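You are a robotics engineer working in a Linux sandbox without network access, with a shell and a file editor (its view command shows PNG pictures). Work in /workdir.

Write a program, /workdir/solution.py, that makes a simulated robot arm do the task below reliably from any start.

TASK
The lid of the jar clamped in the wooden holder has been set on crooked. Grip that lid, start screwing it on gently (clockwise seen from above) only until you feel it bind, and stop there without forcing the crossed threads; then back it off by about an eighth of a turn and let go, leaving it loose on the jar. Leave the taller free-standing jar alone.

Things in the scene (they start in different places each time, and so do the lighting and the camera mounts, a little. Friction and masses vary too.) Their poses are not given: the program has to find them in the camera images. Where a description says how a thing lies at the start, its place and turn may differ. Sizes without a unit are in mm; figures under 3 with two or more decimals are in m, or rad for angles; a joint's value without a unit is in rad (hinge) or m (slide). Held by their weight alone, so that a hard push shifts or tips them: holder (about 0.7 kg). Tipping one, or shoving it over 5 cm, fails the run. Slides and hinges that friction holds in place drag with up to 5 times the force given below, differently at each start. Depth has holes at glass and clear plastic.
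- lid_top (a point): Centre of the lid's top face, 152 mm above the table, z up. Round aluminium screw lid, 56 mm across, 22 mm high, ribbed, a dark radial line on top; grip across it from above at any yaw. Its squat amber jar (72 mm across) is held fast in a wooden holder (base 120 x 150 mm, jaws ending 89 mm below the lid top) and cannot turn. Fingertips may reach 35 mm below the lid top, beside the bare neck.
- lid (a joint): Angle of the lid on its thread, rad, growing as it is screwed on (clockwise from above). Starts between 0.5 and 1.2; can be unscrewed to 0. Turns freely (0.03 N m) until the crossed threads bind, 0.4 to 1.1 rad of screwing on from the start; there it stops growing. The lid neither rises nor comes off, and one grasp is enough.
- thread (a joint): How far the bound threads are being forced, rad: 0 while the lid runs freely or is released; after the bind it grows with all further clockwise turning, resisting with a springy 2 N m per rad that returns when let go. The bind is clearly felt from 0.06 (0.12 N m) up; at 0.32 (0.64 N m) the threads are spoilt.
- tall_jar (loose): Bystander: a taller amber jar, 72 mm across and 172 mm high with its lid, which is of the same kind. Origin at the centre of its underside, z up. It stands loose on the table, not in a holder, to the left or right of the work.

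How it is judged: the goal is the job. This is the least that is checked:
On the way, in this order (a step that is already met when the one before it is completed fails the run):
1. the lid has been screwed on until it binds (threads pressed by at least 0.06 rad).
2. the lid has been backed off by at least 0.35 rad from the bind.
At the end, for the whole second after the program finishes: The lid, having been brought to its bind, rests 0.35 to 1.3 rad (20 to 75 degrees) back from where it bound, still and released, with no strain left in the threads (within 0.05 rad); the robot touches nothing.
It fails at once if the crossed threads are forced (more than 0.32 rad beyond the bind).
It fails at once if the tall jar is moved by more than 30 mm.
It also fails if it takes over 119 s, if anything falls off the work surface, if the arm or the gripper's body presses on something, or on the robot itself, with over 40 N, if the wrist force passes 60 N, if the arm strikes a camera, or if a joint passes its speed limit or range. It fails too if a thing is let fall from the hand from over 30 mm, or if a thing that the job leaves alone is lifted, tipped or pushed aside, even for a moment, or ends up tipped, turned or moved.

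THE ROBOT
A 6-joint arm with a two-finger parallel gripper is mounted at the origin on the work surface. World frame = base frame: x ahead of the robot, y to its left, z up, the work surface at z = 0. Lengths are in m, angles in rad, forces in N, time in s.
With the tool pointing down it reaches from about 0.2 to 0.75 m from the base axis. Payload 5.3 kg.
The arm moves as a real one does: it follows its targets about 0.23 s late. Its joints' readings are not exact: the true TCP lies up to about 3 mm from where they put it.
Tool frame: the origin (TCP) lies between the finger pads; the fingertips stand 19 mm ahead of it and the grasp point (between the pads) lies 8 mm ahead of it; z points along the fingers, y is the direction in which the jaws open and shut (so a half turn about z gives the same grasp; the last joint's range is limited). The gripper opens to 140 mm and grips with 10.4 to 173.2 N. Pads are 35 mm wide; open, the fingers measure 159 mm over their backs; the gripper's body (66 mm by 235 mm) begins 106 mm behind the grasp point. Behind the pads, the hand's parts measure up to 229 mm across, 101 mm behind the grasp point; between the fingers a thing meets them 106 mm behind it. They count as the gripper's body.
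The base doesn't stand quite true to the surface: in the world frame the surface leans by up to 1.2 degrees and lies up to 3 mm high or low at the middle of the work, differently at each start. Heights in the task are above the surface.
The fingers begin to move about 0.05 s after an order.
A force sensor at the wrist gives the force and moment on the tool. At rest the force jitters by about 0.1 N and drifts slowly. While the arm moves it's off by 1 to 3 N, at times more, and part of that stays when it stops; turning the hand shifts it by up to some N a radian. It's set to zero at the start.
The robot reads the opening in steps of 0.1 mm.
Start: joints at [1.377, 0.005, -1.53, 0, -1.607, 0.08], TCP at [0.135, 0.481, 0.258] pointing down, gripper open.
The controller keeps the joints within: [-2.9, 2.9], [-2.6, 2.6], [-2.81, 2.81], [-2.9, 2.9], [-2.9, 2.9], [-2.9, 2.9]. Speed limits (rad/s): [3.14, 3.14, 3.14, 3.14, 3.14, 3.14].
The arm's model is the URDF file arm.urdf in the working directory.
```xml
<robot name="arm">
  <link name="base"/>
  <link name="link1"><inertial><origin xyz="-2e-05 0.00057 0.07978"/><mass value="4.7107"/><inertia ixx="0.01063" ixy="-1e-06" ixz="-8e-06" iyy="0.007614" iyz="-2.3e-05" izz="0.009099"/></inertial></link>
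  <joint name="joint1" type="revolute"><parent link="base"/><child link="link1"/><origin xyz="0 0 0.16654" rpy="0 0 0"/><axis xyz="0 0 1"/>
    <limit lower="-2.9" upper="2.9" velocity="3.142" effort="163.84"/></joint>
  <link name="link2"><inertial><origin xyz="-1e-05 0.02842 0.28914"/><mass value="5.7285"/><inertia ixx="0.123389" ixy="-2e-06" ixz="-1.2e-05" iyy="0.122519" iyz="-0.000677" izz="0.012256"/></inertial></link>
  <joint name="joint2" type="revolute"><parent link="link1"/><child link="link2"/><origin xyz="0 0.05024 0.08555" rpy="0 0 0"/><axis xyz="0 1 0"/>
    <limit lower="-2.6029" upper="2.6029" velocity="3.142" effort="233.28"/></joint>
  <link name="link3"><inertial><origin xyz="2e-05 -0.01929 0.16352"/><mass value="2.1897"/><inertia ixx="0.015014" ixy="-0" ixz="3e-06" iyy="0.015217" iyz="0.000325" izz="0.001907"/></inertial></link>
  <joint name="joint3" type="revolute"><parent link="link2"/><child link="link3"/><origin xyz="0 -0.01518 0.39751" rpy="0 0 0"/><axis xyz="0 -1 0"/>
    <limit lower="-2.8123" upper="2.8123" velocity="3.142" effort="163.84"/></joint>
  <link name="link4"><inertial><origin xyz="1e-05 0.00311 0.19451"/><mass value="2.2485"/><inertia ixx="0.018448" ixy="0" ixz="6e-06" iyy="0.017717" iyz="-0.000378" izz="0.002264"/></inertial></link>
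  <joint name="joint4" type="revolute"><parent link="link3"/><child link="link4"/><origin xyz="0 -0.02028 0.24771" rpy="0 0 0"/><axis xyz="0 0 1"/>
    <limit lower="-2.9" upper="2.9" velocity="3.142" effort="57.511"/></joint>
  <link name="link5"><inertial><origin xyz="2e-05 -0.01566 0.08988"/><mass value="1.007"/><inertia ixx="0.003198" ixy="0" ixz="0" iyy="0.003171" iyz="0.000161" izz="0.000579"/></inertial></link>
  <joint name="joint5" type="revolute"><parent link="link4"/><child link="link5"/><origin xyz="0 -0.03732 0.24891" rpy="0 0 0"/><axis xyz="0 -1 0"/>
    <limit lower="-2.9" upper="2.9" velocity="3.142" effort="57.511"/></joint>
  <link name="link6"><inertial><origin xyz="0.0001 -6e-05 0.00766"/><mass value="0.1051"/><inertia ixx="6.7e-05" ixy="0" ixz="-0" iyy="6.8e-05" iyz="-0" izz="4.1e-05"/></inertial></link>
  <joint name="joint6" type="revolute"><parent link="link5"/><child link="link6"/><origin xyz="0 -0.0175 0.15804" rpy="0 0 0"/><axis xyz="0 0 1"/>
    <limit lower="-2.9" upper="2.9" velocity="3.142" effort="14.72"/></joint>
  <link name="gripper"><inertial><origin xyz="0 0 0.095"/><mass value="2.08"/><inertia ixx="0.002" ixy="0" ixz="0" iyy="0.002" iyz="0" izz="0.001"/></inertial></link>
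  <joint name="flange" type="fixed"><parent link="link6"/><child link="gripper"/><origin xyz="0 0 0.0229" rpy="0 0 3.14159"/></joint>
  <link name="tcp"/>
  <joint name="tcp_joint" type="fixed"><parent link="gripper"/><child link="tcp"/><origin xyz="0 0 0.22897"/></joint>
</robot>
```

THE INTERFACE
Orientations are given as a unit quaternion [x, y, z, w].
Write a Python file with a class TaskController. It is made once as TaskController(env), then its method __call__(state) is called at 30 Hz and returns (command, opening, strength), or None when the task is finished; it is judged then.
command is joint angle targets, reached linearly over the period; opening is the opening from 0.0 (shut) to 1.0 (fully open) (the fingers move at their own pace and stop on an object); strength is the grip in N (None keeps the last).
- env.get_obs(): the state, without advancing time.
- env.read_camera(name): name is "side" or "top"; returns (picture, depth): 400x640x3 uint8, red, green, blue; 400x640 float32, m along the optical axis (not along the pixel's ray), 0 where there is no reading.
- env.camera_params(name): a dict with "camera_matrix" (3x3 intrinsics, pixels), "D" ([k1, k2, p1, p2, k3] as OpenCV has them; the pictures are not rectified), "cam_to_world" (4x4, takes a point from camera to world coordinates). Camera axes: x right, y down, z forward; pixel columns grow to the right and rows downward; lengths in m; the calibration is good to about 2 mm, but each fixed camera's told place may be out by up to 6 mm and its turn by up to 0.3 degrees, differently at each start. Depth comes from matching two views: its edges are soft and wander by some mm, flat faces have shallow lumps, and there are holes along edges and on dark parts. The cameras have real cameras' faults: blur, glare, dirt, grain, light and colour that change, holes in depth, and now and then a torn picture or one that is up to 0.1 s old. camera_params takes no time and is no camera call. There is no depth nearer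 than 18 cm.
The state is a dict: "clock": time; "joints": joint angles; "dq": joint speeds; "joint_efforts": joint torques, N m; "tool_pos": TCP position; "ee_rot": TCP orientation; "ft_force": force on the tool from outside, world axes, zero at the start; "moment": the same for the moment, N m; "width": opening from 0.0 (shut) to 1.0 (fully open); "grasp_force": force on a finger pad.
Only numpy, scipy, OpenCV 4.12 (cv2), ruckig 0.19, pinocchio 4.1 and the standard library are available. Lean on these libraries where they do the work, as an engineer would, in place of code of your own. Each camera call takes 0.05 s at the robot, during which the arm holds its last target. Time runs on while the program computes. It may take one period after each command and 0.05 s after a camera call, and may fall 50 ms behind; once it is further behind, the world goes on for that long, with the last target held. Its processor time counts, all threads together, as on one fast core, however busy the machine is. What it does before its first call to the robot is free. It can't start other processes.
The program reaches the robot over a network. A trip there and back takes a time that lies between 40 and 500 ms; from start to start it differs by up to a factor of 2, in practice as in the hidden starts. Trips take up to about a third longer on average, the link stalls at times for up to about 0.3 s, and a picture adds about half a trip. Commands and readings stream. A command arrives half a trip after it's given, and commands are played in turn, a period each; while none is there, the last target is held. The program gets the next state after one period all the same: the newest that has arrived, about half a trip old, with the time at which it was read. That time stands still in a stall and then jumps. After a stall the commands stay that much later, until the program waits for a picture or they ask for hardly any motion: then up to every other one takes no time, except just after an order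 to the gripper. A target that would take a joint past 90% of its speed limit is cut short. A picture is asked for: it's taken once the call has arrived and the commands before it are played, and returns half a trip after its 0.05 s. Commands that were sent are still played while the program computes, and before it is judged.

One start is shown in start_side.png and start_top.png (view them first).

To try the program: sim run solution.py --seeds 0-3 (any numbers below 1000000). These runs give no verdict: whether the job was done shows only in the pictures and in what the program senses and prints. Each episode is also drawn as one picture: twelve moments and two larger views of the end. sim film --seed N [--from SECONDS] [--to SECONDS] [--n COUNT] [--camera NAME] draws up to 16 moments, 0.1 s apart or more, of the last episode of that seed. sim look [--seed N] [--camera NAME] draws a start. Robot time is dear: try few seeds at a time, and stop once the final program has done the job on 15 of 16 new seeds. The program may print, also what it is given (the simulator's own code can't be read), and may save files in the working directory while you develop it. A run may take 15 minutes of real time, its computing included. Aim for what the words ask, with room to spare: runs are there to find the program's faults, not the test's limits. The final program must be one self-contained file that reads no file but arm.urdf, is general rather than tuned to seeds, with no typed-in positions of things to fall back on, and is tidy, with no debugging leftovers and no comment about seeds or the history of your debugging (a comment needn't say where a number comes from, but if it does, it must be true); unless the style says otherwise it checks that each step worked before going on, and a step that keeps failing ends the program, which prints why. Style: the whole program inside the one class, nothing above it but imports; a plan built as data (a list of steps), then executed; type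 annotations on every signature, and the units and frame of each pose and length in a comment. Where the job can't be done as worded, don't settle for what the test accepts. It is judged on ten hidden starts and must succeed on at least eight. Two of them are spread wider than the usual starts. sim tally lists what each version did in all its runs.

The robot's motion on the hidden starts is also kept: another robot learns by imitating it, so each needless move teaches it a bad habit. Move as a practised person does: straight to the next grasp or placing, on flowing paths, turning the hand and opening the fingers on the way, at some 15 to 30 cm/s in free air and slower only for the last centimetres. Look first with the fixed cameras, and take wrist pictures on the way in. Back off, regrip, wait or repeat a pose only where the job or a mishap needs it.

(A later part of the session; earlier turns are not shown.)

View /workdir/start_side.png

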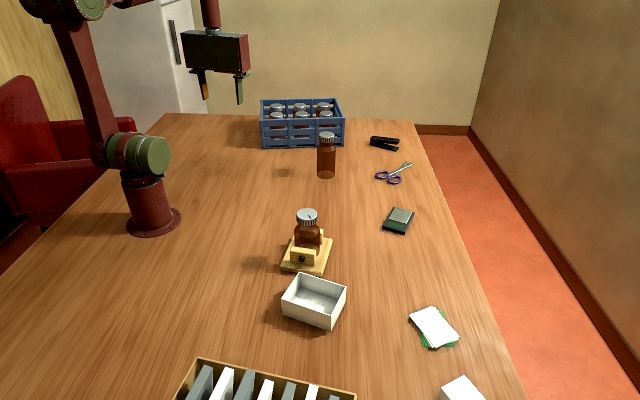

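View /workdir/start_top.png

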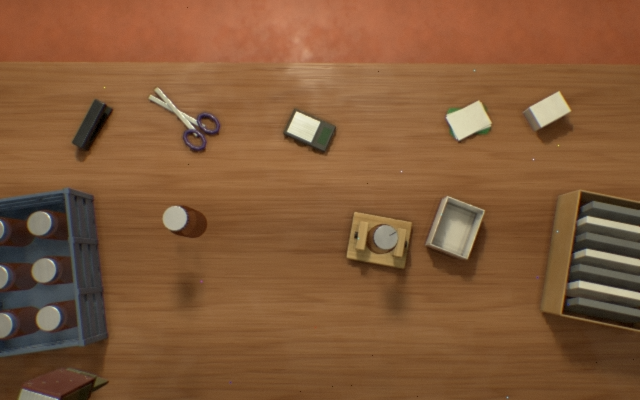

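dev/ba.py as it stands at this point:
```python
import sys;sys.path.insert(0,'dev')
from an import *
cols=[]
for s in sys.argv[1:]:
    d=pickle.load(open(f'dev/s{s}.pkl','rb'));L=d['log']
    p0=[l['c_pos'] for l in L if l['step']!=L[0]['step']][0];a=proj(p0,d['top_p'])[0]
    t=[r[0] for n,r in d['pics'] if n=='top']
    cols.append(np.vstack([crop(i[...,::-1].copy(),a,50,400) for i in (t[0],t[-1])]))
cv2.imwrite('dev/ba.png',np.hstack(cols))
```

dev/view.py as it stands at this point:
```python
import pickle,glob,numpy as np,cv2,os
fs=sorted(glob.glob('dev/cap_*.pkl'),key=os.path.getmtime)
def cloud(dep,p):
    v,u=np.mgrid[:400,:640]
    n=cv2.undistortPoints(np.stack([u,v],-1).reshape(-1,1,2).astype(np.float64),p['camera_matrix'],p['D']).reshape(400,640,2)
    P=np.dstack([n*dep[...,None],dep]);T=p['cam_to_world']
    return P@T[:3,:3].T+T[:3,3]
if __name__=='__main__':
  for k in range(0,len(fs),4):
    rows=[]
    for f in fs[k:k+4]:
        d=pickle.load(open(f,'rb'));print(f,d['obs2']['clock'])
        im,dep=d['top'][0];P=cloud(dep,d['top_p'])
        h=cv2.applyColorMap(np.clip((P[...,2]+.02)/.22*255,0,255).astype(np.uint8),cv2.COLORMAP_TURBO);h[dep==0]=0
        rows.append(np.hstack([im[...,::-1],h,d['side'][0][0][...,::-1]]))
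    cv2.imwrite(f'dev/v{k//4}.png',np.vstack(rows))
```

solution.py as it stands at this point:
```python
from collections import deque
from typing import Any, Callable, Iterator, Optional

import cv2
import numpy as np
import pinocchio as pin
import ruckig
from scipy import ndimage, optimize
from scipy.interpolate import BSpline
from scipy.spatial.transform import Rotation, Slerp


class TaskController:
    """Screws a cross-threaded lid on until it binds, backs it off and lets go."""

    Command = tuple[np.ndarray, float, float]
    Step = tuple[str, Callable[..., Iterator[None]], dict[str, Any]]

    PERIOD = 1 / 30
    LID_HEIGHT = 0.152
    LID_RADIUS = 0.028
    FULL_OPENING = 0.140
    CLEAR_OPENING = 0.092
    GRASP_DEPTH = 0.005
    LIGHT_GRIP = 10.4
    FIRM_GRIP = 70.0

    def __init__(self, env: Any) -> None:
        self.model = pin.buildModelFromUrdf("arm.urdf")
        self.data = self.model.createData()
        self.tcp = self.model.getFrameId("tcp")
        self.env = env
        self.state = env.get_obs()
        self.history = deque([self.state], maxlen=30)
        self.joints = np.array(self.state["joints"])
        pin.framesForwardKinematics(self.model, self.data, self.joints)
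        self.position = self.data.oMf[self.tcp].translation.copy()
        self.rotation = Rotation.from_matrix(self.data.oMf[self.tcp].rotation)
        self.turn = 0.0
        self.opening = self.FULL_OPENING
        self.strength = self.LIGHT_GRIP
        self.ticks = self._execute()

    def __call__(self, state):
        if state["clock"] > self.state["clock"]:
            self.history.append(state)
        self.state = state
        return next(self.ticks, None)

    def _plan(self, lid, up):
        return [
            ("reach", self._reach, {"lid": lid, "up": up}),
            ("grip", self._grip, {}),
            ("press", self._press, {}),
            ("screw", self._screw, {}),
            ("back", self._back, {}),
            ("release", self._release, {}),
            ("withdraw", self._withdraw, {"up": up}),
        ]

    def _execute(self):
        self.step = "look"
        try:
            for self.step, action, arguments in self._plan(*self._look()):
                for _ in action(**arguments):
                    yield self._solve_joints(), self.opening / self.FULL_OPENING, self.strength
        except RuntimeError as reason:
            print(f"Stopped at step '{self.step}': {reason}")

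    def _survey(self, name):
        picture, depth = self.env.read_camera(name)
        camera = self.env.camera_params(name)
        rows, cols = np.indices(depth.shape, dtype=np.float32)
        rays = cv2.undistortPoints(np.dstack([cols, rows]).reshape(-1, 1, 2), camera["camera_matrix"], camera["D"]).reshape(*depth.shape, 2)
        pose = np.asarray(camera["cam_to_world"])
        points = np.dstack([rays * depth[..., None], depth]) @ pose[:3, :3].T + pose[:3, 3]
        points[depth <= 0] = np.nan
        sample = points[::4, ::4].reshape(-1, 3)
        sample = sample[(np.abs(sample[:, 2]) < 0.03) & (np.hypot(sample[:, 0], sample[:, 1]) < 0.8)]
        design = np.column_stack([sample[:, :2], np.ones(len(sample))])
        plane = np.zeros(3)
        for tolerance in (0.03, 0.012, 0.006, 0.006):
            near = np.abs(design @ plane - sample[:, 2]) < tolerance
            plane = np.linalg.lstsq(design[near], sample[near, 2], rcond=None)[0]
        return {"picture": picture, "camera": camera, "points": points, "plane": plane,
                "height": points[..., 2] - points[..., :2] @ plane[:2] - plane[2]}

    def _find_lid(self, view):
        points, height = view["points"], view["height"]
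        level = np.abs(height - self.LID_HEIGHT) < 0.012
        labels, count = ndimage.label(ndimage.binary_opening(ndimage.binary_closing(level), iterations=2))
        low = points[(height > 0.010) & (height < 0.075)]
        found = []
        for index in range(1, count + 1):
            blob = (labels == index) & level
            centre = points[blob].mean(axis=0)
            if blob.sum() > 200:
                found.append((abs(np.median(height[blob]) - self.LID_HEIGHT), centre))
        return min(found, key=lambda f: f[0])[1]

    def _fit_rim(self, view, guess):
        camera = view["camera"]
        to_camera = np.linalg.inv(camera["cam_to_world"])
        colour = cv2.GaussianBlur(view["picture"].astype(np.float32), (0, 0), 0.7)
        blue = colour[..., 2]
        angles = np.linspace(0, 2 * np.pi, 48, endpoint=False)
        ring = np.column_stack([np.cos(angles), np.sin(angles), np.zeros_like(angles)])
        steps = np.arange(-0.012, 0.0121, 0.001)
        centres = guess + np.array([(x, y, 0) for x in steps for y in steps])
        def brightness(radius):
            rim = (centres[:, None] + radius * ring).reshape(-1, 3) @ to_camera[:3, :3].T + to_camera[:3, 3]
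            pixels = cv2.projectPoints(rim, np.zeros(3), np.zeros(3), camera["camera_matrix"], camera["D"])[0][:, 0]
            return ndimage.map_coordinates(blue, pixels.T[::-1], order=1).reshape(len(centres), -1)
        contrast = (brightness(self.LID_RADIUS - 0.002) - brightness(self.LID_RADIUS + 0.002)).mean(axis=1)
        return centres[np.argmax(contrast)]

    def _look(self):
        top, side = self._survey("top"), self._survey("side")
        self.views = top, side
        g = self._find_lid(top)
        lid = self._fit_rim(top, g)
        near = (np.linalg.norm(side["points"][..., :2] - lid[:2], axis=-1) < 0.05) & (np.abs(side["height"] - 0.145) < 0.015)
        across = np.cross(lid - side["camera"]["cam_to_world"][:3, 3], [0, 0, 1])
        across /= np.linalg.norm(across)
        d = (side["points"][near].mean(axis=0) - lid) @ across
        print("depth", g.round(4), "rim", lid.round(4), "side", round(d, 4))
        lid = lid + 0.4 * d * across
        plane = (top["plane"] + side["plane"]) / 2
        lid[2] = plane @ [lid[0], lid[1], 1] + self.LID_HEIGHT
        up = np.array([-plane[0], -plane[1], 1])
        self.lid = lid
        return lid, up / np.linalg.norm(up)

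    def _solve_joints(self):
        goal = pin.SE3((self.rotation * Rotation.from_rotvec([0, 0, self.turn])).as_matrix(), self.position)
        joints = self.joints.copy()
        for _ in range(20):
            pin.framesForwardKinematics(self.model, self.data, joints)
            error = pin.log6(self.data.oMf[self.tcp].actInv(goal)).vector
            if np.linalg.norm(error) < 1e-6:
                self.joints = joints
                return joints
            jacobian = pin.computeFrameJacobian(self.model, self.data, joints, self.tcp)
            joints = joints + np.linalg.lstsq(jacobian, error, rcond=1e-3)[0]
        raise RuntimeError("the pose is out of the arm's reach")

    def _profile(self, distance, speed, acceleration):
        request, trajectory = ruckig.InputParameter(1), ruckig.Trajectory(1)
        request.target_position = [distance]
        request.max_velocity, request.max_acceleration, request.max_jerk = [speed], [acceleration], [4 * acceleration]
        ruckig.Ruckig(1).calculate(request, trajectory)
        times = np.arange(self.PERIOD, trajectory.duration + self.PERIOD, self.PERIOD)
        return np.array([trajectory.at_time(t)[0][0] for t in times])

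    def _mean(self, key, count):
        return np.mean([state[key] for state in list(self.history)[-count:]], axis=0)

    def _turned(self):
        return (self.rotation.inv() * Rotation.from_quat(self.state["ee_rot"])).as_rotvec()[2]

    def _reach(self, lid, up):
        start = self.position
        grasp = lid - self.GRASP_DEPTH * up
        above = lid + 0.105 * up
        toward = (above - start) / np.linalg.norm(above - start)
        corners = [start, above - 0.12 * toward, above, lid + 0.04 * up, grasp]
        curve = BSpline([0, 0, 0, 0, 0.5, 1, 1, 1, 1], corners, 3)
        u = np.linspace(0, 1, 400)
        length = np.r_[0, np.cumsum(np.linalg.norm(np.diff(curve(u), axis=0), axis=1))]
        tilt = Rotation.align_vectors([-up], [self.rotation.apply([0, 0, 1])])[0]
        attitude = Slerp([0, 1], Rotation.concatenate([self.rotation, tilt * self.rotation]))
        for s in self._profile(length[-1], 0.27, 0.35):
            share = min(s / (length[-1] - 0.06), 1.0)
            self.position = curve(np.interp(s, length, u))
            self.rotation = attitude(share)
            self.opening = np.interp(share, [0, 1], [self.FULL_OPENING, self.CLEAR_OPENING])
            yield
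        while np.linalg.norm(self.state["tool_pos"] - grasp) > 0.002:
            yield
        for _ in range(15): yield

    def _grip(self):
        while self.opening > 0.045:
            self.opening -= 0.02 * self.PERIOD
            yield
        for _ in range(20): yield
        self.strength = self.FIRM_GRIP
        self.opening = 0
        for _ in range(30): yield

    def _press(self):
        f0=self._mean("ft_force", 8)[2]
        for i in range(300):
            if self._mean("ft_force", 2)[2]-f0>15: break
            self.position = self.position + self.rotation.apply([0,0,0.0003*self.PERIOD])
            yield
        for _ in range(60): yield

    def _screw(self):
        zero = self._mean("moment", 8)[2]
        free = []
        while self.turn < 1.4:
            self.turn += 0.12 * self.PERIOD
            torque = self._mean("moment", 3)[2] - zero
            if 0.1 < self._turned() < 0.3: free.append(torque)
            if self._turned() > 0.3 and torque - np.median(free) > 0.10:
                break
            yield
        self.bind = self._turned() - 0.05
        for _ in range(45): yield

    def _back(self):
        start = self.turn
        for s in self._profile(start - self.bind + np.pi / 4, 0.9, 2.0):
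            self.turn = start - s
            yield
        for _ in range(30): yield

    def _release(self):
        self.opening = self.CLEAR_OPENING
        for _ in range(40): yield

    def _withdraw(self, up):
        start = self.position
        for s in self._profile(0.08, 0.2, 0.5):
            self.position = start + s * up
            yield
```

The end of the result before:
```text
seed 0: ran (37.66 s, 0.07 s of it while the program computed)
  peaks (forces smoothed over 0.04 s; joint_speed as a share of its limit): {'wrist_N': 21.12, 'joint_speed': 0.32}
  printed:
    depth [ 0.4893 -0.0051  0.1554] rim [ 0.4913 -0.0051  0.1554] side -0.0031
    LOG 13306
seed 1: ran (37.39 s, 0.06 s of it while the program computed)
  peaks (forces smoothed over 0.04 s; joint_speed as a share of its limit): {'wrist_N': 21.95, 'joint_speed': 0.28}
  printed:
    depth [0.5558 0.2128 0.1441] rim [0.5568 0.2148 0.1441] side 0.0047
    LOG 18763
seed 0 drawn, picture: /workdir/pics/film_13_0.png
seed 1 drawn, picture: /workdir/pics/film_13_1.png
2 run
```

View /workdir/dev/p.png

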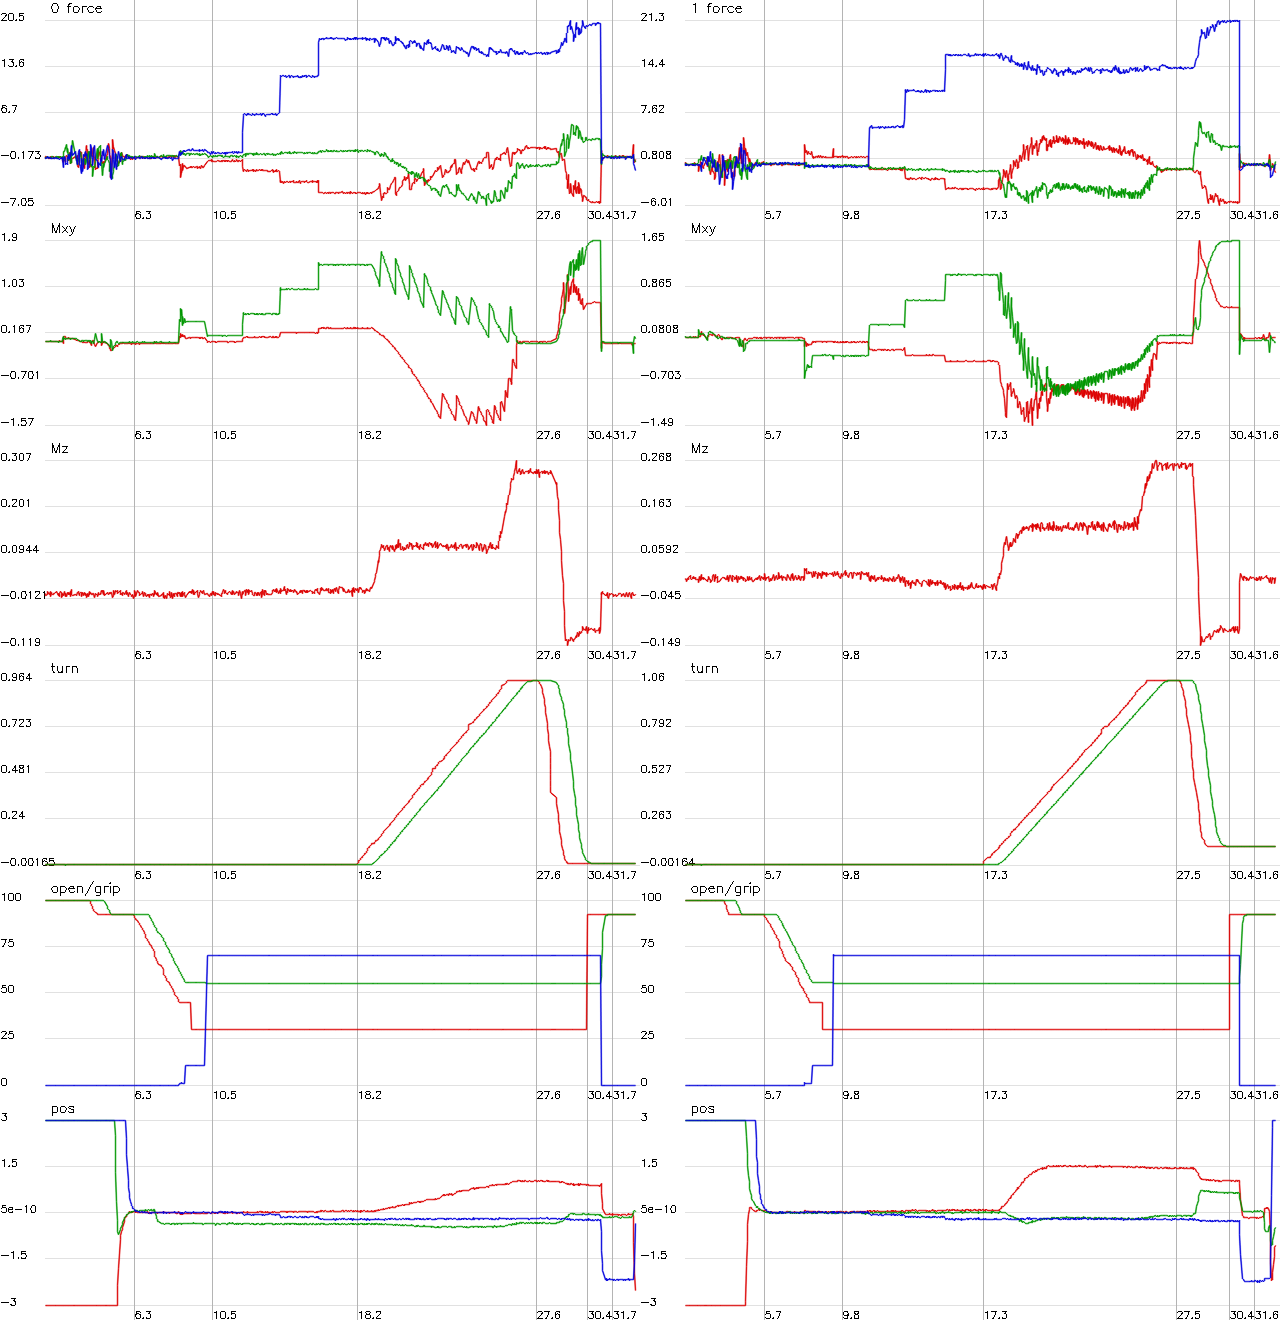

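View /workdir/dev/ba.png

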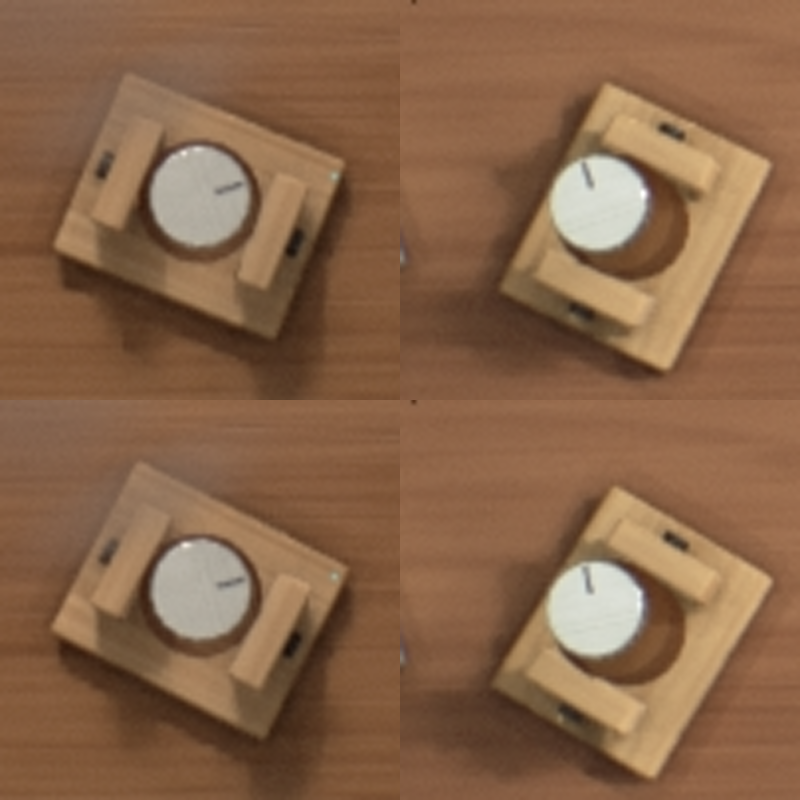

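```bash
cd /workdir; cat > dev/tq.py <<'E'
import sys,pickle,numpy as np
from scipy.spatial.transform import Rotation as R
for s in sys.argv[1:]:
    d=pickle.load(open(f'dev/s{s}.pkl','rb'));L=d['log'][1:];g=lambda k:np.array([l[k] for l in L])
    turn=(R.from_quat(d['rot']).inv()*R.from_quat(g('ee_rot'))).as_rotvec()[:,2];M=g('moment');up=-R.from_quat(d['rot']).apply([0,0,1]);m=M@up
    st=g('step');i0=np.argmax(st=='screw');ip=np.argmax(turn);mx=turn.max()
    print(s,'up',up)
    print(' start',[(round(turn[i],3),round(m[i],3)) for i in range(i0+15,i0+65,2)].__repr__().replace('np.float64',''))
    print(' bind',[(round(turn[i],3),round(m[i],3)) for i in range(i0,ip,2) if mx-.25<turn[i]<mx-.001].__repr__().replace('np.float64',''))
    print(' back',[(round(turn[i],3),round(m[i],3)) for i in range(ip,len(L)) if mx-.9<turn[i]<mx-.001].__repr__().replace('np.float64',''))
    k=np.where((g('grasp_force')>.3))[0][0];print(' touch',g('width')[k-2:k+2]*140, g('width')[i0]*140)
E
python3 dev/tq.py 0 1
```

```text
0 up [ 0.0031838  -0.01294109  0.99991119]
 start [((0.001), (-0.006)), ((0.001), (-0.009)), ((0.001), (-0.012)), ((0.001), (-0.012)), ((0.001), (-0.012)), ((0.001), (-0.004)), ((0.009), (0.01)), ((0.015), (0.024)), ((0.022), (0.033)), ((0.034), (0.057)), ((0.042), (0.083)), ((0.049), (0.088)), ((0.051), (0.091)), ((0.057), (0.089)), ((0.064), (0.083)), ((0.07), (0.088)), ((0.08), (0.093)), ((0.087), (0.089)), ((0.095), (0.088)), ((0.103), (0.092)), ((0.111), (0.087)), ((0.119), (0.091)), ((0.127), (0.09)), ((0.133), (0.091)), ((0.141), (0.092))]
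 bind [((0.714), (0.104)), ((0.722), (0.096)), ((0.729), (0.09)), ((0.737), (0.099)), ((0.745), (0.094)), ((0.755), (0.093)), ((0.763), (0.099)), ((0.771), (0.097)), ((0.779), (0.111)), ((0.783), (0.126)), ((0.791), (0.136)), ((0.793), (0.133)), ((0.793), (0.133)), ((0.814), (0.173)), ((0.821), (0.183)), ((0.829), (0.203)), ((0.841), (0.224)), ((0.849), (0.233)), ((0.857), (0.251)), ((0.865), (0.258)), ((0.872), (0.267)), ((0.88), (0.278)), ((0.888), (0.304)), ((0.894), (0.277)), ((0.902), (0.28)), ((0.91), (0.282)), ((0.918), (0.274)), ((0.923), (0.28)), ((0.923), (0.28)), ((0.923), (0.28)), ((0.931), (0.286)), ((0.939), (0.276)), ((0.946), (0.281)), ((0.954), (0.282)), ((0.956), (0.276)), ((0.958), (0.288))]
 back [((0.953), (0.251)), ((0.948), (0.256)), ((0.942), (0.224)), ((0.934), (0.215)), ((0.924), (0.193)), ((0.913), (0.167)), ((0.899), (0.138)), ((0.885), (0.122)), ((0.873), (0.094)), ((0.862), (0.074)), ((0.851), (0.038)), ((0.837), (0.02)), ((0.822), (-0.02)), ((0.805), (-0.047)), ((0.785), (-0.082)), ((0.763), (-0.115)), ((0.74), (-0.115)), ((0.715), (-0.118)), ((0.709), (-0.121)), ((0.709), (-0.121)), ((0.689), (-0.131)), ((0.663), (-0.118)), ((0.635), (-0.122)), ((0.607), (-0.123)), ((0.578), (-0.124)), ((0.549), (-0.115)), ((0.52), (-0.116)), ((0.432), (-0.126)), ((0.402), (-0.119)), ((0.373), (-0.122)), ((0.343), (-0.115)), ((0.314), (-0.116)), ((0.293), (-0.113)), ((0.264), (-0.116)), ((0.237), (-0.106)), ((0.211), (-0.11)), ((0.186), (-0.114)), ((0.163), (-0.108)), ((0.141), (-0.107)), ((0.121), (-0.109)), ((0.107), (-0.107)), ((0.09), (-0.107)), ((0.076), (-0.106)), ((0.063), (-0.095))]
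 touch [62.96906629 62.29052031 61.61197434 60.93342837] 54.962223806129714
1 up [ 0.0186023  -0.00111946  0.99982634]
 start [((-0.0), (-0.034)), ((0.0), (-0.02)), ((-0.0), (-0.035)), ((0.0), (-0.019)), ((0.004), (-0.007)), ((0.006), (0.001)), ((0.01), (-0.006)), ((0.015), (0.018)), ((0.021), (0.034)), ((0.028), (0.061)), ((0.035), (0.058)), ((0.048), (0.065)), ((0.056), (0.048)), ((0.064), (0.067)), ((0.065), (0.058)), ((0.07), (0.054)), ((0.078), (0.06)), ((0.086), (0.075)), ((0.101), (0.071)), ((0.109), (0.081)), ((0.114), (0.078)), ((0.122), (0.082)), ((0.13), (0.088)), ((0.138), (0.078)), ((0.146), (0.087))]
 bind [((0.81), (0.101)), ((0.816), (0.101)), ((0.824), (0.104)), ((0.832), (0.096)), ((0.837), (0.098)), ((0.845), (0.104)), ((0.853), (0.09)), ((0.861), (0.1)), ((0.861), (0.1)), ((0.869), (0.1)), ((0.877), (0.117)), ((0.885), (0.119)), ((0.898), (0.133)), ((0.906), (0.165)), ((0.918), (0.177)), ((0.926), (0.196)), ((0.933), (0.201)), ((0.934), (0.197)), ((0.942), (0.208)), ((0.95), (0.218)), ((0.958), (0.231)), ((0.966), (0.23)), ((0.974), (0.246)), ((0.993), (0.262)), ((1.001), (0.243)), ((1.011), (0.253)), ((1.019), (0.26)), ((1.027), (0.258)), ((1.034), (0.242)), ((1.037), (0.252)), ((1.037), (0.252)), ((1.048), (0.244)), ((1.05), (0.259)), ((1.051), (0.246)), ((1.051), (0.253))]
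 back [((1.051), (0.232)), ((1.047), (0.23)), ((1.043), (0.219)), ((1.037), (0.188)), ((1.029), (0.161)), ((0.999), (0.106)), ((0.984), (0.065)), ((0.968), (0.027)), ((0.95), (-0.001)), ((0.929), (-0.052)), ((0.929), (-0.052)), ((0.929), (-0.052)), ((0.908), (-0.094)), ((0.884), (-0.123)), ((0.86), (-0.115)), ((0.834), (-0.107)), ((0.807), (-0.118)), ((0.737), (-0.119)), ((0.709), (-0.114)), ((0.68), (-0.113)), ((0.651), (-0.11)), ((0.621), (-0.111)), ((0.569), (-0.114)), ((0.54), (-0.11)), ((0.51), (-0.107)), ((0.48), (-0.106)), ((0.451), (-0.117)), ((0.429), (-0.12)), ((0.421), (-0.116)), ((0.392), (-0.114)), ((0.364), (-0.117)), ((0.337), (-0.116)), ((0.311), (-0.109)), ((0.285), (-0.104)), ((0.245), (-0.107)), ((0.225), (-0.109)), ((0.206), (-0.109)), ((0.189), (-0.112)), ((0.174), (-0.104)), ((0.161), (-0.113)), ((0.158), (-0.111))]
 touch [64.46186743 63.78332145 63.10477548 62.42622951] 54.82651461154668
```

```bash
cd /workdir; cat > dev/kp.py <<'E'
import sys,pickle,numpy as np,pinocchio as pin
np.set_printoptions(precision=2,suppress=True,linewidth=200)
m=pin.buildModelFromUrdf('arm.urdf');D=m.createData()
for s in sys.argv[1:]:
    d=pickle.load(open(f'dev/s{s}.pkl','rb'));L=d['log'][1:];g=lambda k:np.array([l[k] for l in L]);st=g('step')
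    f=lambda n:np.argmax(st==n)
    for a,b in((f('press'),f('screw')),(f('withdraw'),f('release')+8)):
        df=lambda k:g(k)[b-5:b+5].mean(0)-g(k)[a-5:a+5].mean(0)
        q=g('joints')[a];J=pin.computeFrameJacobian(m,D,q,m.getFrameId('gripper'),pin.LOCAL_WORLD_ALIGNED)
        tau=J.T@np.r_[df('ft_force'),df('moment')]
        print(s,'F',df('ft_force'),'M',df('moment'),'\n  tau',tau,'eff',df('joint_efforts'))
        Jt=pin.computeFrameJacobian(m,D,q,m.getFrameId('tcp'),pin.LOCAL_WORLD_ALIGNED)
        dc=np.linalg.solve(Jt,np.r_[g('c_pos')[b-8]-g('c_pos')[a-8],0,0,0])
        e=df('joints')-dc;print('  defl mrad',e*1e3,'K',tau/e)
E
python3 dev/kp.py 0 1
```

```text
0 F [-4.71  0.82 16.96] M [0.26 1.33 0.01] 
  tau [ 0.37 -7.59  5.73 -0.31 -2.16  0.01] eff [ 6.2   3.18 -6.15  0.01  2.77 -0.01]
  defl mrad [-0.06 -0.87  2.17 -0.04 -2.69 -0.02] K [-6252.91  8733.07  2642.32  6865.82   801.7   -494.77]
0 F [-6.76  2.61 19.88] M [ 0.77  1.91 -0.08] 
  tau [ 1.14 -8.71  6.07  0.45 -3.06  0.11] eff [-4.41  3.13 -6.08  1.04  2.47 -0.06]
  defl mrad [-0.   -1.12  2.84  0.04 -1.41  1.32] K [-2580504.81     7752.56     2136.06    10347.16     2167.73       79.61]
1 F [-4.65 -0.83 16.46] M [-0.33  1.37 -0.03] 
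  tau [ 0.5  -9.06  5.44 -0.34 -2.26  0.03] eff [ 0.22  2.62 -5.98  0.1   2.34  0.02]
  defl mrad [-0.03 -0.75  2.01 -0.05 -2.43  0.02] K [-15288.31  12008.64   2701.47   6935.11    929.23   1399.66]
1 F [-5.57  2.61 21.16] M [ 0.52  1.69 -0.11] 
  tau [  2.55 -11.86   7.93   0.95  -2.11   0.11] eff [-7.3   2.59 -5.95  4.23  2.04 -0.13]
  defl mrad [ 0.04 -1.    2.81  0.1  -0.38  0.75] K [68354.31 11803.25  2823.75  9764.69  5518.36   145.9 ]
```

```bash
cd /workdir; cat > solution.py <<'E'
from collections import deque
from typing import Any, Callable, Iterator, NamedTuple, Optional

import cv2
import numpy as np
import pinocchio as pin
import ruckig
from scipy.interpolate import BSpline
from scipy.spatial.transform import Rotation, Slerp


class TaskController:
    """Screws a crooked lid on until it binds, backs it off an eighth of a turn and lets go.

    The holder spins on the table before the bind can be felt, so the hand bears down on the
    jar while it turns. The threads are a known spring, so the hand is only ever sent as far
    past the last reading as they can take, however late that reading is.

    Units: m, rad, N, N m, s. "World" is the arm's base frame. A "turn" is about the tool's z
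    axis, from the grasp, positive clockwise seen from above.
    """

    class Step(NamedTuple):
        name: str
        action: Callable[..., Iterator[None]]  # sets the targets and yields once a period
        arguments: tuple = ()
        repeatable: bool = False  # whether the job may start afresh if this step fails

    class View(NamedTuple):
        picture: np.ndarray
        camera: dict
        points: np.ndarray  # m, world, for each pixel; NaN where there is no depth
        height: np.ndarray  # m above the table, for each pixel; NaN likewise
        table: np.ndarray  # (a, b, c) of the table's plane z = a x + b y + c; m, world

    class StepFailed(Exception):
        """A step's check was not met."""

    PERIOD = 1 / 30  # s
    PATIENCE = 4.0  # s allowed for an order to show in the readings
    LOOKS = 4
    ATTEMPTS = 2

    LID_HEIGHT = 0.152  # m, the lid's top above the table
    LID_RADIUS = 0.028  # m
    REACH = 0.80  # m from the base axis that is searched
    CELL = 0.0015  # m, cell of the maps seen from above

    FULL_OPENING = 0.140  # m between the pads
    CLEAR_OPENING = 0.100  # m between the pads while they pass the lid
    NEAR_OPENING = 0.080  # m between the pads until the hand is known to be in place
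    CLOSING_SPEED = 0.045  # m/s of opening
    GRASP_DEPTH = 0.005  # m, TCP below the lid's top
    TRAVEL_HEIGHT = 0.110  # m, TCP above the grasp while it crosses the table
    GRIP = 70.0  # N
    HOLD_DOWN = 27.0  # N on the jar while the lid is turned
    STEADY = 10.0  # N on the jar as the fingers open
    PUSH_RATE = 45.0  # N/s
    JOINT_STIFFNESS = np.array([1e4, 1e4, 2650.0, 2650.0, 870.0, 870.0])  # N m/rad, rough

    THREAD_STIFFNESS = 2.0  # N m/rad
    FREE_TURN = 0.40  # rad that the lid always runs before it binds
    LONGEST_TURN = 1.45  # rad by which the bind must have been felt
    BIND_FELT = 0.15  # N m above the lid's free drag
    BIND_LIMIT = 0.23  # N m above the lid's free drag, the most that is ever commanded
    BACK_OFF = np.pi / 4  # rad

    def __init__(self, env: Any) -> None:
        self.model = pin.buildModelFromUrdf("arm.urdf")
        self.data = self.model.createData()
        self.tcp = self.model.getFrameId("tcp")
        self.env = env
        self.state = env.get_obs()
        self.history = deque([self.state], maxlen=8)

        self.joints = np.array(self.state["joints"])  # rad, for the target pose without load
        pin.framesForwardKinematics(self.model, self.data, self.joints)
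        start = self.data.oMf[self.tcp]  # TCP pose; m, world
        self.position = start.translation.copy()  # m, world: TCP target
        self.rotation = Rotation.from_matrix(start.rotation)  # tool to world, at zero turn
        self.turn = 0.0  # rad: turn target
        self.push = 0.0  # N along the tool's z axis: force target
        self.opening = self.FULL_OPENING  # m between the pads: finger target

        self.up = np.array([0.0, 0.0, 1.0])  # the table's unit normal, world
        self.tare = {"ft_force": np.zeros(3), "moment": np.zeros(3)}  # N and N m, world
        self.drag = 0.0  # N m that the free lid takes
        self.bind = 0.0  # rad: the turn at which the lid stopped
        self.step = self.Step("look", self._look)
        self.commands = self._run()

    def __call__(self, state: dict) -> Optional[tuple[np.ndarray, float, float]]:
        if state["clock"] > self.state["clock"]:
            self.history.append(state)
        self.state = state
        return next(self.commands, None)

    # ---- The plan and its execution

    def _plan(self, lid: np.ndarray) -> list[Step]:
        """The job, for a lid whose top is centred at `lid` (m, world)."""
        grasp = lid - self.GRASP_DEPTH * self.up  # m, world
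        return [
            self.Step("reach for the lid", self._reach, (grasp,), repeatable=True),
            self.Step("grip the lid", self._grip, repeatable=True),
            self.Step("bear down", self._bear_down, repeatable=True),
            self.Step("screw on to the bind", self._screw_to_bind),
            self.Step("back off", self._back_off, (self.BACK_OFF,)),
            self.Step("let go", self._let_go),
            self.Step("withdraw", self._withdraw, (grasp,)),
        ]

    def _run(self) -> Iterator[tuple[np.ndarray, float, float]]:
        """Looks, plans and executes; after a mishap it frees the hand and may start afresh."""
        clear_view = self.Step("clear the view", self._move_straight, (self.position,))
        try:
            for attempt in range(1, self.ATTEMPTS + 1):
                plan = self._plan(self._look())
                try:
                    yield from self._execute(plan)
                    print("Done: the lid is loose on the jar and the hand is clear.")
                    return
                except self.StepFailed as reason:
                    print(f"Step '{self.step.name}' failed: {reason}.")
                    again = self.step.repeatable and attempt < self.ATTEMPTS
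                    yield from self._execute(plan[-2:] + ([clear_view] if again else []))
                    if not again:
                        raise
        except self.StepFailed as reason:
            print(f"Giving up: {reason}.")

    def _execute(self, plan: list[Step]) -> Iterator[tuple[np.ndarray, float, float]]:
        for step in plan:
            self.step = step
            for _ in step.action(*step.arguments):
                yield self._joint_targets(), self.opening / self.FULL_OPENING, self.GRIP

    # ---- Steps

    def _reach(self, grasp: np.ndarray) -> Iterator[None]:
        """One sweep across the table that curves down onto `grasp` (m, world)."""
        above = grasp + self.TRAVEL_HEIGHT * self.up  # m, world
        way = above - self.position  # m, world
        bend = above - way * min(0.10 / np.linalg.norm(way), 0.5)  # m, world
        corners = [self.position, bend, above, grasp + 0.055 * self.up, grasp]  # m, world
        path = BSpline([0, 0, 0, 0, 0.5, 1, 1, 1, 1], corners, 3)
        knots = np.linspace(0, 1, 400)
        lengths = np.r_[0, np.linalg.norm(np.diff(path(knots), axis=0), axis=1).cumsum()]  # m
        lean = Rotation.align_vectors([-self.up], [self.rotation.apply([0, 0, 1])])[0]
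        attitude = Slerp([0, 1], Rotation.concatenate([self.rotation, lean * self.rotation]))
        for gone in self._profile(lengths[-1], speed=0.27, acceleration=0.35):
            if np.linalg.norm(self._load("ft_force")) > 15.0:
                raise self.StepFailed("the hand ran into something")
            share = min(gone / lengths[-1], 1.0)
            self.position = path(np.interp(gone, lengths, knots))
            self.rotation = attitude(share)
            self.opening = self._ramp(self.opening, self.CLEAR_OPENING, self.CLOSING_SPEED)
            yield
        for _ in self._waiting("the hand did not get down beside the lid"):
            if np.linalg.norm(self._load("ft_force")) > 15.0:
                raise self.StepFailed("a finger came down on something")
            if np.linalg.norm(self.state["tool_pos"] - grasp) < 0.003:
                return
            self.opening = self._ramp(self.opening, self.NEAR_OPENING, 0.6 * self.CLOSING_SPEED)
            yield

    def _grip(self) -> Iterator[None]:
        """Closes softly, zeroing the wrist sensor for as long as the pads are still free."""
        for _ in self._waiting("the fingers did not close on anything"):
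            width = self.state["width"] * self.FULL_OPENING  # m between the pads
            if width > self.NEAR_OPENING - 0.002:
                self.tare = {key: np.mean([past[key] for past in self.history], axis=0)
                             for key in self.tare}
            if self.state["grasp_force"] > 0.5 * self.GRIP:
                break
            self.opening = self._ramp(self.opening, 0.0, self.CLOSING_SPEED)
            if self.opening < 2 * self.LID_RADIUS - 0.004:
                self.opening = 0.0
            yield
        if abs(width - 2 * self.LID_RADIUS) > 0.006:
            raise self.StepFailed(f"the fingers stopped {width * 1000:.0f} mm apart, not on the lid")

    def _bear_down(self) -> Iterator[None]:
        """Presses the holder onto the table, so that friction keeps it from turning."""
        while self.push < self.HOLD_DOWN:
            self.push = self._ramp(self.push, self.HOLD_DOWN, self.PUSH_RATE)
            yield
        for waited in self._waiting("the jar could not be pressed onto the table"):
            if self._load("ft_force") @ self.up > 0.6 * self.HOLD_DOWN:
                return
            if waited > 1.0:
                self._keep_pressing()
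            yield

    def _screw_to_bind(self) -> Iterator[None]:
        """Learns the lid's drag on the sure stretch, then feels its way on to the bind."""
        drags = deque(maxlen=15)  # N m
        speed = 0.0  # rad/s
        for _ in self._waiting("the lid did not turn", limit=40.0):
            torque, turned = self._torque(), self._turned()  # N m, rad
            if turned < self.FREE_TURN:
                drags.append(torque)
                self.drag = float(np.median(drags))
            elif torque - self.drag > self.BIND_FELT:
                self.bind = turned - torque / self.THREAD_STIFFNESS
                print(f"Bind felt after {self.bind:.2f} rad: {torque:.2f} N m, "
                      f"against {self.drag:.2f} N m running free.")
                return
            if torque > 0.45:
                raise self.StepFailed("the lid is stuck")
            if turned > self.LONGEST_TURN:
                raise self.StepFailed("no bind was felt; the holder or the grip is slipping")
            spare = (self.drag + self.BIND_LIMIT - torque) / self.THREAD_STIFFNESS  # rad
            spare = min(spare, self.BIND_LIMIT / self.THREAD_STIFFNESS)
            room = max(turned, self.FREE_TURN) + spare - self.turn  # rad
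            pace = np.interp(self.turn / self.FREE_TURN, [0.5, 1.0], [0.45, 0.14])  # rad/s
            speed = min(self._ramp(speed, pace, 1.5), max(room, 0.0) / (2 * self.PERIOD))
            self.turn += speed * self.PERIOD
            if turned > 0.02:
                self._keep_pressing()
            yield

    def _back_off(self, angle: float) -> Iterator[None]:
        """Unscrews the lid to `angle` (rad) short of the bind; it trails the hand by its drag."""
        start = self.turn  # rad
        goal = self.bind - angle - self.drag / self.THREAD_STIFFNESS  # rad
        for gone in self._profile(start - goal, speed=0.9, acceleration=2.0):
            self.turn = start - gone
            self._keep_pressing()
            yield
        for _ in self._waiting("the hand did not turn back"):
            if self.state["grasp_force"] < 0.25 * self.GRIP:
                raise self.StepFailed("the grip on the lid was lost")
            if abs(self._turned() - goal) < 0.1:
                return
            self.push = self._ramp(self.push, self.STEADY, self.PUSH_RATE)
            yield

    def _let_go(self) -> Iterator[None]:
        self.opening = self.CLEAR_OPENING
        for _ in self._waiting("the fingers did not open"):
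            width = self.state["width"] * self.FULL_OPENING  # m between the pads
            if self.push == 0.0 and width > self.NEAR_OPENING:
                return
            self.push = self._ramp(self.push, 0.0, self.PUSH_RATE)
            yield

    def _withdraw(self, grasp: np.ndarray) -> Iterator[None]:
        """Lifts the hand straight up to the travel height over `grasp` (m, world)."""
        rise = self.TRAVEL_HEIGHT - (self.position - grasp) @ self.up  # m
        yield from self._move_straight(self.position + max(rise, 0.01) * self.up)

    def _move_straight(self, goal: np.ndarray) -> Iterator[None]:
        """Moves the TCP in a line to `goal` (m, world)."""
        start = self.position  # m, world
        length = np.linalg.norm(goal - start)  # m
        for gone in self._profile(length, speed=0.25, acceleration=0.8):
            self.position = start + (goal - start) * gone / length
            yield
        for _ in self._waiting("the hand did not get clear"):
            if np.linalg.norm(self.state["tool_pos"] - goal) < 0.03:
                return
            yield

    # ---- Feeling and moving

    def _load(self, key: str) -> np.ndarray:
        """The smoothed force (N) or moment (N m) on the tool, world axes."""
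        return np.mean([past[key] for past in list(self.history)[-3:]], axis=0) - self.tare[key]

    def _torque(self) -> float:
        """How hard the lid resists being screwed on, N m."""
        return float(self._load("moment") @ self.up)

    def _turned(self) -> float:
        """The hand's measured turn, rad."""
        return (self.rotation.inv() * Rotation.from_quat(self.state["ee_rot"])).as_rotvec()[2]

    def _keep_pressing(self) -> None:
        """Trims the push and gives way sideways, slowly enough to be stable with late readings."""
        force = self._load("ft_force")  # N, world
        pressing = force @ self.up  # N
        self.push += 0.5 * (self.HOLD_DOWN - pressing) * self.PERIOD
        self.push = float(np.clip(self.push, 0.0, 1.6 * self.HOLD_DOWN))
        drift = 1e-4 * (force - pressing * self.up)  # m/s, world
        self.position = self.position + drift * self.PERIOD

    def _waiting(self, failure: str, limit: float = PATIENCE) -> Iterator[float]:
        """Yields the time waited (s), and fails the step once that passes `limit` (s)."""
        start = self.state["clock"]
        while self.state["clock"] - start < limit:
            yield self.state["clock"] - start
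        raise self.StepFailed(failure)

    def _ramp(self, value: float, goal: float, rate: float) -> float:
        """`value` moved toward `goal` for one period, by at most `rate` a second."""
        return float(np.clip(goal, value - rate * self.PERIOD, value + rate * self.PERIOD))

    def _profile(self, distance: float, speed: float, acceleration: float) -> list[float]:
        """The way gone (m or rad) after each period of a jerk-limited move from rest to rest."""
        request, trajectory = ruckig.InputParameter(1), ruckig.Trajectory(1)
        request.target_position = [distance]
        request.max_velocity = [speed]
        request.max_acceleration = [acceleration]
        request.max_jerk = [5 * acceleration]
        ruckig.Ruckig(1).calculate(request, trajectory)
        times = np.arange(self.PERIOD, trajectory.duration + self.PERIOD, self.PERIOD)
        return [trajectory.at_time(time)[0][0] for time in times]

    def _joint_targets(self) -> np.ndarray:
        """Joint angles (rad) for the target pose, offset so that the servos exert the push."""
        attitude = self.rotation * Rotation.from_rotvec([0, 0, self.turn])  # tool to world
        goal = pin.SE3(attitude.as_matrix(), self.position)  # TCP pose; m, world
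        joints = self.joints
        for _ in range(20):
            jacobian = pin.computeFrameJacobian(self.model, self.data, joints, self.tcp)
            pin.framesForwardKinematics(self.model, self.data, joints)
            error = pin.log6(self.data.oMf[self.tcp].actInv(goal)).vector  # m and rad, tool
            if np.linalg.norm(error) < 1e-6 and all(np.abs(joints) < self.model.upperPositionLimit):
                self.joints = joints
                return joints + jacobian[2] * self.push / self.JOINT_STIFFNESS
            joints = joints + np.linalg.lstsq(jacobian, error, rcond=1e-3)[0]
        raise self.StepFailed("the pose is out of the arm's reach")

    # ---- Seeing

    def _look(self) -> np.ndarray:
        """Sets the table's normal and returns the centre of the lid's top (m, world)."""
        for _ in range(self.LOOKS):
            top = self._survey("top")
            lid = self._find_lid(top)  # m, world
            if lid is not None:
                break
        else:
            raise self.StepFailed("no lid on a jar in a holder is to be seen")

        # The cameras' mounting errors are independent, so the two are averaged in what both
        # measure well: the table, and the lid's place across the side camera's line of sight.
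        side = self._survey("side")
        offsets = side.points[np.abs(side.height - self.LID_HEIGHT + 0.007) < 0.015] - lid  # m, world
        offsets = offsets[np.linalg.norm(offsets, axis=1) < 0.05]
        if len(offsets) > 40:
            across = np.cross(lid - side.camera["cam_to_world"][:3, 3], [0, 0, 1])
            across /= np.linalg.norm(across)
            lid += 0.4 * np.clip(offsets.mean(axis=0) @ across, -0.015, 0.015) * across
        table = (top.table + side.table) / 2
        lid[2] = table @ [lid[0], lid[1], 1] + self.LID_HEIGHT
        normal = np.array([-table[0], -table[1], 1])
        self.up = normal / np.linalg.norm(normal)
        return lid

    def _survey(self, name: str) -> View:
        """Takes a picture and fits the table's plane to its depth."""
        picture, depth = self.env.read_camera(name)
        camera = {key: np.asarray(value) for key, value in self.env.camera_params(name).items()}
        rows, columns = np.indices(depth.shape, dtype=np.float32)
        pixels = np.dstack([columns, rows]).reshape(-1, 1, 2)
        rays = cv2.undistortPoints(pixels, camera["camera_matrix"], camera["D"])
        points = np.dstack([rays.reshape(*depth.shape, 2) * depth[..., None], depth])  # m, camera
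        points = points @ camera["cam_to_world"][:3, :3].T + camera["cam_to_world"][:3, 3]  # m, world
        points[depth <= 0] = np.nan
        sample = points[::4, ::4].reshape(-1, 3)
        sample = sample[np.hypot(sample[:, 0], sample[:, 1]) < self.REACH]
        design = np.column_stack([sample[:, :2], np.ones(len(sample))])
        table = np.zeros(3)
        for tolerance in (0.03, 0.012, 0.006, 0.006):  # m off the plane
            near = np.abs(design @ table - sample[:, 2]) < tolerance
            table = np.linalg.lstsq(design[near], sample[near, 2], rcond=None)[0]
        height = points[..., 2] - points[..., :2] @ table[:2] - table[2]  # m above the table
        return self.View(picture, camera, points, height, table)

    def _find_lid(self, view: View) -> Optional[np.ndarray]:
        """The centre (m, world) of the metal disc at lid height that has the holder around it.

        Glare can blank the lid's depth, so the depth there need only not say otherwise. Metal
        stands out from amber and wood best in blue.
        """
        base = 0.02  # m, the holder's base plate above the table
        radius = self.LID_RADIUS  # m
        raised = self._from_above(view, (view.height > 0.011) & (view.height < 0.075), base)
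        bare = self._from_above(view, view.height < 0.008, base)
        in_holder = ((self._ring_mean(raised, 0.042, 0.058) > 0.45)
                     & (self._ring_mean(bare, 0.0, 0.055) < 0.1))
        off_level = np.abs(view.height - self.LID_HEIGHT + 0.002) > 0.011
        off_level = self._from_above(view, off_level, self.LID_HEIGHT)
        at_level = self._ring_mean(off_level, 0.0, radius - 0.006) < 0.15
        blue = self._from_above(view, view.picture[..., 2], self.LID_HEIGHT)
        inside = self._ring_mean(blue, radius - 0.004, radius)
        outside = self._ring_mean(blue, radius, radius + 0.004)
        rim = (inside - outside) / (inside + outside + 10.0) * (in_holder & at_level)
        _, contrast, _, (column, row) = cv2.minMaxLoc(rim)
        if contrast < 0.1:
            return None
        return self._map_to_world(view, self.LID_HEIGHT) @ [column, row, 1]

    def _map_to_world(self, view: View, height: float) -> np.ndarray:
        """The matrix from a map's (column, row, 1) to m, world, at `height` (m) above the table."""
        ground = np.array([[self.CELL, 0, 0], [0, self.CELL, -self.REACH], [0, 0, 1]])
        return np.vstack([ground[:2], (view.table + [0, 0, height]) @ ground])

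    def _from_above(self, view: View, image: np.ndarray, height: float) -> np.ndarray:
        """`image` redrawn as a true-to-scale map of the plane `height` (m) above the table."""
        pose = view.camera["cam_to_world"]  # m, camera to world
        to_camera = pose[:3, :3].T @ (self._map_to_world(view, height) - np.outer(pose[:3, 3], [0, 0, 1]))
        cells = round(self.REACH / self.CELL)
        maps = cv2.initUndistortRectifyMap(view.camera["camera_matrix"], view.camera["D"],
                                           np.linalg.inv(to_camera), np.eye(3),
                                           (cells, 2 * cells), cv2.CV_32FC1)
        return cv2.remap(image.astype(np.float32), *maps, cv2.INTER_LINEAR)

    def _ring_mean(self, chart: np.ndarray, inner: float, outer: float) -> np.ndarray:
        """A map's mean between the radii `inner` and `outer` (m) around each of its cells."""
        span = int(outer / self.CELL)
        distance = self.CELL * np.hypot(*np.mgrid[-span:span + 1, -span:span + 1])  # m
        ring = ((distance >= inner) & (distance < outer)).astype(np.float32)
        return cv2.filter2D(chart, -1, ring / ring.sum())
E
sed -i 's/self.step = self.Step("look", self._look)/self.step: Optional[TaskController.Step] = None/' solution.py
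sed -i 's/step=s.step,/step=s.step.name if s.step else "",c_push=s.push,/; s/bind=getattr(s,.bind.,None)/bind=s.bind,drag=s.drag/' dev/wrap.txt
cat > dev/pt.py <<'E'
import sys,time;sys.path[:0]=['.','dev']
from view import *
np.set_printoptions(precision=1,suppress=True,linewidth=200)
src=open('solution.py').read().replace("        if contrast < 0.1:","""        r2=rim.copy();cv2.circle(r2,(column,row),30,0,-1);self.dbg=np.round([contrast,r2.max(),self._ring_mean(raised,.042,.058)[row,column],self._ring_mean(bare,0,.055)[row,column],self._ring_mean(off_level,0,.022)[row,column]],2).tolist()
        if contrast < 0.1:""");exec(src)
class Env:
    def __init__(s,d,i,blank=False):s.d,s.i,s.b=d,i,blank
    def get_obs(s):return s.d['obs']
    def camera_params(s,n):return s.d[n+'_p']
    def read_camera(s,n):
        im,dep=s.d[n][s.i]
        if s.b: dep=np.where(cloud(dep,s.d[n+'_p'])[...,2]>.11,0,dep).astype(np.float32)
        return im,dep
for f in fs:
    d=pickle.load(open(f,'rb'));print(f)
    for i,b in((0,0),(1,0),(2,0),(0,1)):
        c=TaskController(Env(d,i,b));t=time.process_time();l=c._look();print('  ','blanked' if b else '       ',l*1e3,c.dbg,round(time.process_time()-t,2))
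c.position=c.position;P=[]
for _ in zip(range(130),c._reach(l-.005*c.up)):P.append(c.position-l)
P=np.array(P);print(np.c_[np.hypot(P[:,0],P[:,1])*1e3,P[:,2]*1e3-19,np.r_[0,np.linalg.norm(np.diff(P,axis=0),axis=1)*3e3]][70:120:3])
E
python3 dev/pt.py
```

```text
dev/cap_42270.pkl
           [559.3 214.1 148.2] [0.34, -0.0, 0.71, -0.0, 0.0] 0.41
           [558.6 214.1 148.1] [0.34, -0.0, 0.7, 0.0, 0.0] 0.46
           [558.8 214.1 148.4] [0.34, 0.0, 0.71, 0.0, 0.0] 0.33
   blanked [556.5 214.  148.2] [0.34, -0.0, 0.71, -0.0, 0.0] 0.46
dev/cap_8389.pkl
           [488.7  -5.2 158. ] [0.39, 0.0, 0.93, 0.0, 0.0] 0.4
           [489.2  -5.1 158.4] [0.39, 0.0, 0.92, 0.0, 0.01] 0.36
           [489.   -5.1 158.1] [0.39, 0.0, 0.93, 0.0, 0.01] 0.39
   blanked [490.5  -5.  158. ] [0.39, 0.0, 0.93, 0.0, 0.0] 0.5
dev/cap_30886.pkl
           [650.9 -86.  150.9] [0.28, -0.0, 0.77, 0.0, 0.03] 0.38
           [650.9 -86.  150.7] [0.27, -0.0, 0.75, -0.0, 0.02] 0.4
           [651.6 -86.  150.7] [0.28, -0.0, 0.75, 0.0, 0.04] 0.39
   blanked [651.  -86.  150.9] [0.28, -0.0, 0.77, 0.0, 0.0] 0.43
dev/cap_61151.pkl
           [ 623.4 -105.6  151.5] [0.17, -0.0, 0.75, 0.0, 0.05] 0.31
           [ 622.1 -105.5  151.3] [0.17, -0.0, 0.7, 0.0, 0.0] 0.29
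           [ 622.1 -104.1  151.5] [0.17, -0.0, 0.71, 0.0, 0.05] 0.34
   blanked [ 622.5 -105.5  151.5] [0.17, -0.0, 0.75, 0.0, 0.0] 0.45
dev/cap_74933.pkl
           [537.9  51.9 152.2] [0.31, -0.0, 0.87, -0.0, 0.01] 0.4
           [537.1  51.9 151.9] [0.31, -0.0, 0.87, 0.0, 0.01] 0.38
           [537.7  51.9 152.3] [0.3, -0.0, 0.86, 0.0, 0.03] 0.39
   blanked [540.   52.  152.2] [0.31, -0.0, 0.87, -0.0, 0.0] 0.41
dev/cap_4667.pkl
           [540.  149.5 154.7] [0.2, -0.0, 0.75, 0.0, 0.01] 0.31
           [541.3 149.5 154.9] [0.2, -0.0, 0.78, 0.0, 0.03] 0.32
           [540.6 149.5 154.7] [0.2, -0.0, 0.72, -0.0, 0.0] 0.47
   blanked [541.5 149.5 154.7] [0.2, -0.0, 0.75, 0.0, 0.0] 0.36
dev/cap_97332.pkl
           [489.3 101.4 154.3] [0.33, -0.0, 0.82, 0.0, 0.02] 0.31
           [489.9 101.5 154.3] [0.33, -0.0, 0.78, 0.0, 0.01] 0.29
           [490.4 101.5 154.6] [0.33, -0.0, 0.82, 0.0, 0.02] 0.29
   blanked [490.5 101.5 154.3] [0.33, -0.0, 0.82, 0.0, 0.0] 0.38
dev/cap_10673.pkl
           [ 477.2 -108.3  154.5] [0.35, -0.0, 0.85, 0.0, 0.05] 0.32
           [ 476.9 -108.3  154.5] [0.35, -0.0, 0.88, 0.0, 0.0] 0.31
           [ 476.5 -108.4  154.4] [0.35, -0.0, 0.89, 0.0, 0.04] 0.38
   blanked [ 475.5 -108.5  154.5] [0.35, -0.0, 0.85, 0.0, 0.0] 0.35
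[[173.   84.1  27. ]
 [146.   83.8  27. ]
 [119.   83.3  27. ]
 [ 92.   82.4  27. ]
 [ 65.1  80.9  27. ]
 [ 38.4  77.3  26.9]
 [ 15.4  65.6  25.5]
 [  4.1  45.2  22.5]
 [  1.   25.2  19. ]
 [  0.3   8.5  15.5]
 [  0.2  -4.7  12. ]
 [  0.1 -14.4   8.5]
 [  0.  -20.6   5. ]
 [  0.1 -23.4   1.8]
 [  0.1 -24.    0.2]
 [  0.1 -24.    0. ]
 [  0.1 -24.    0. ]]
```

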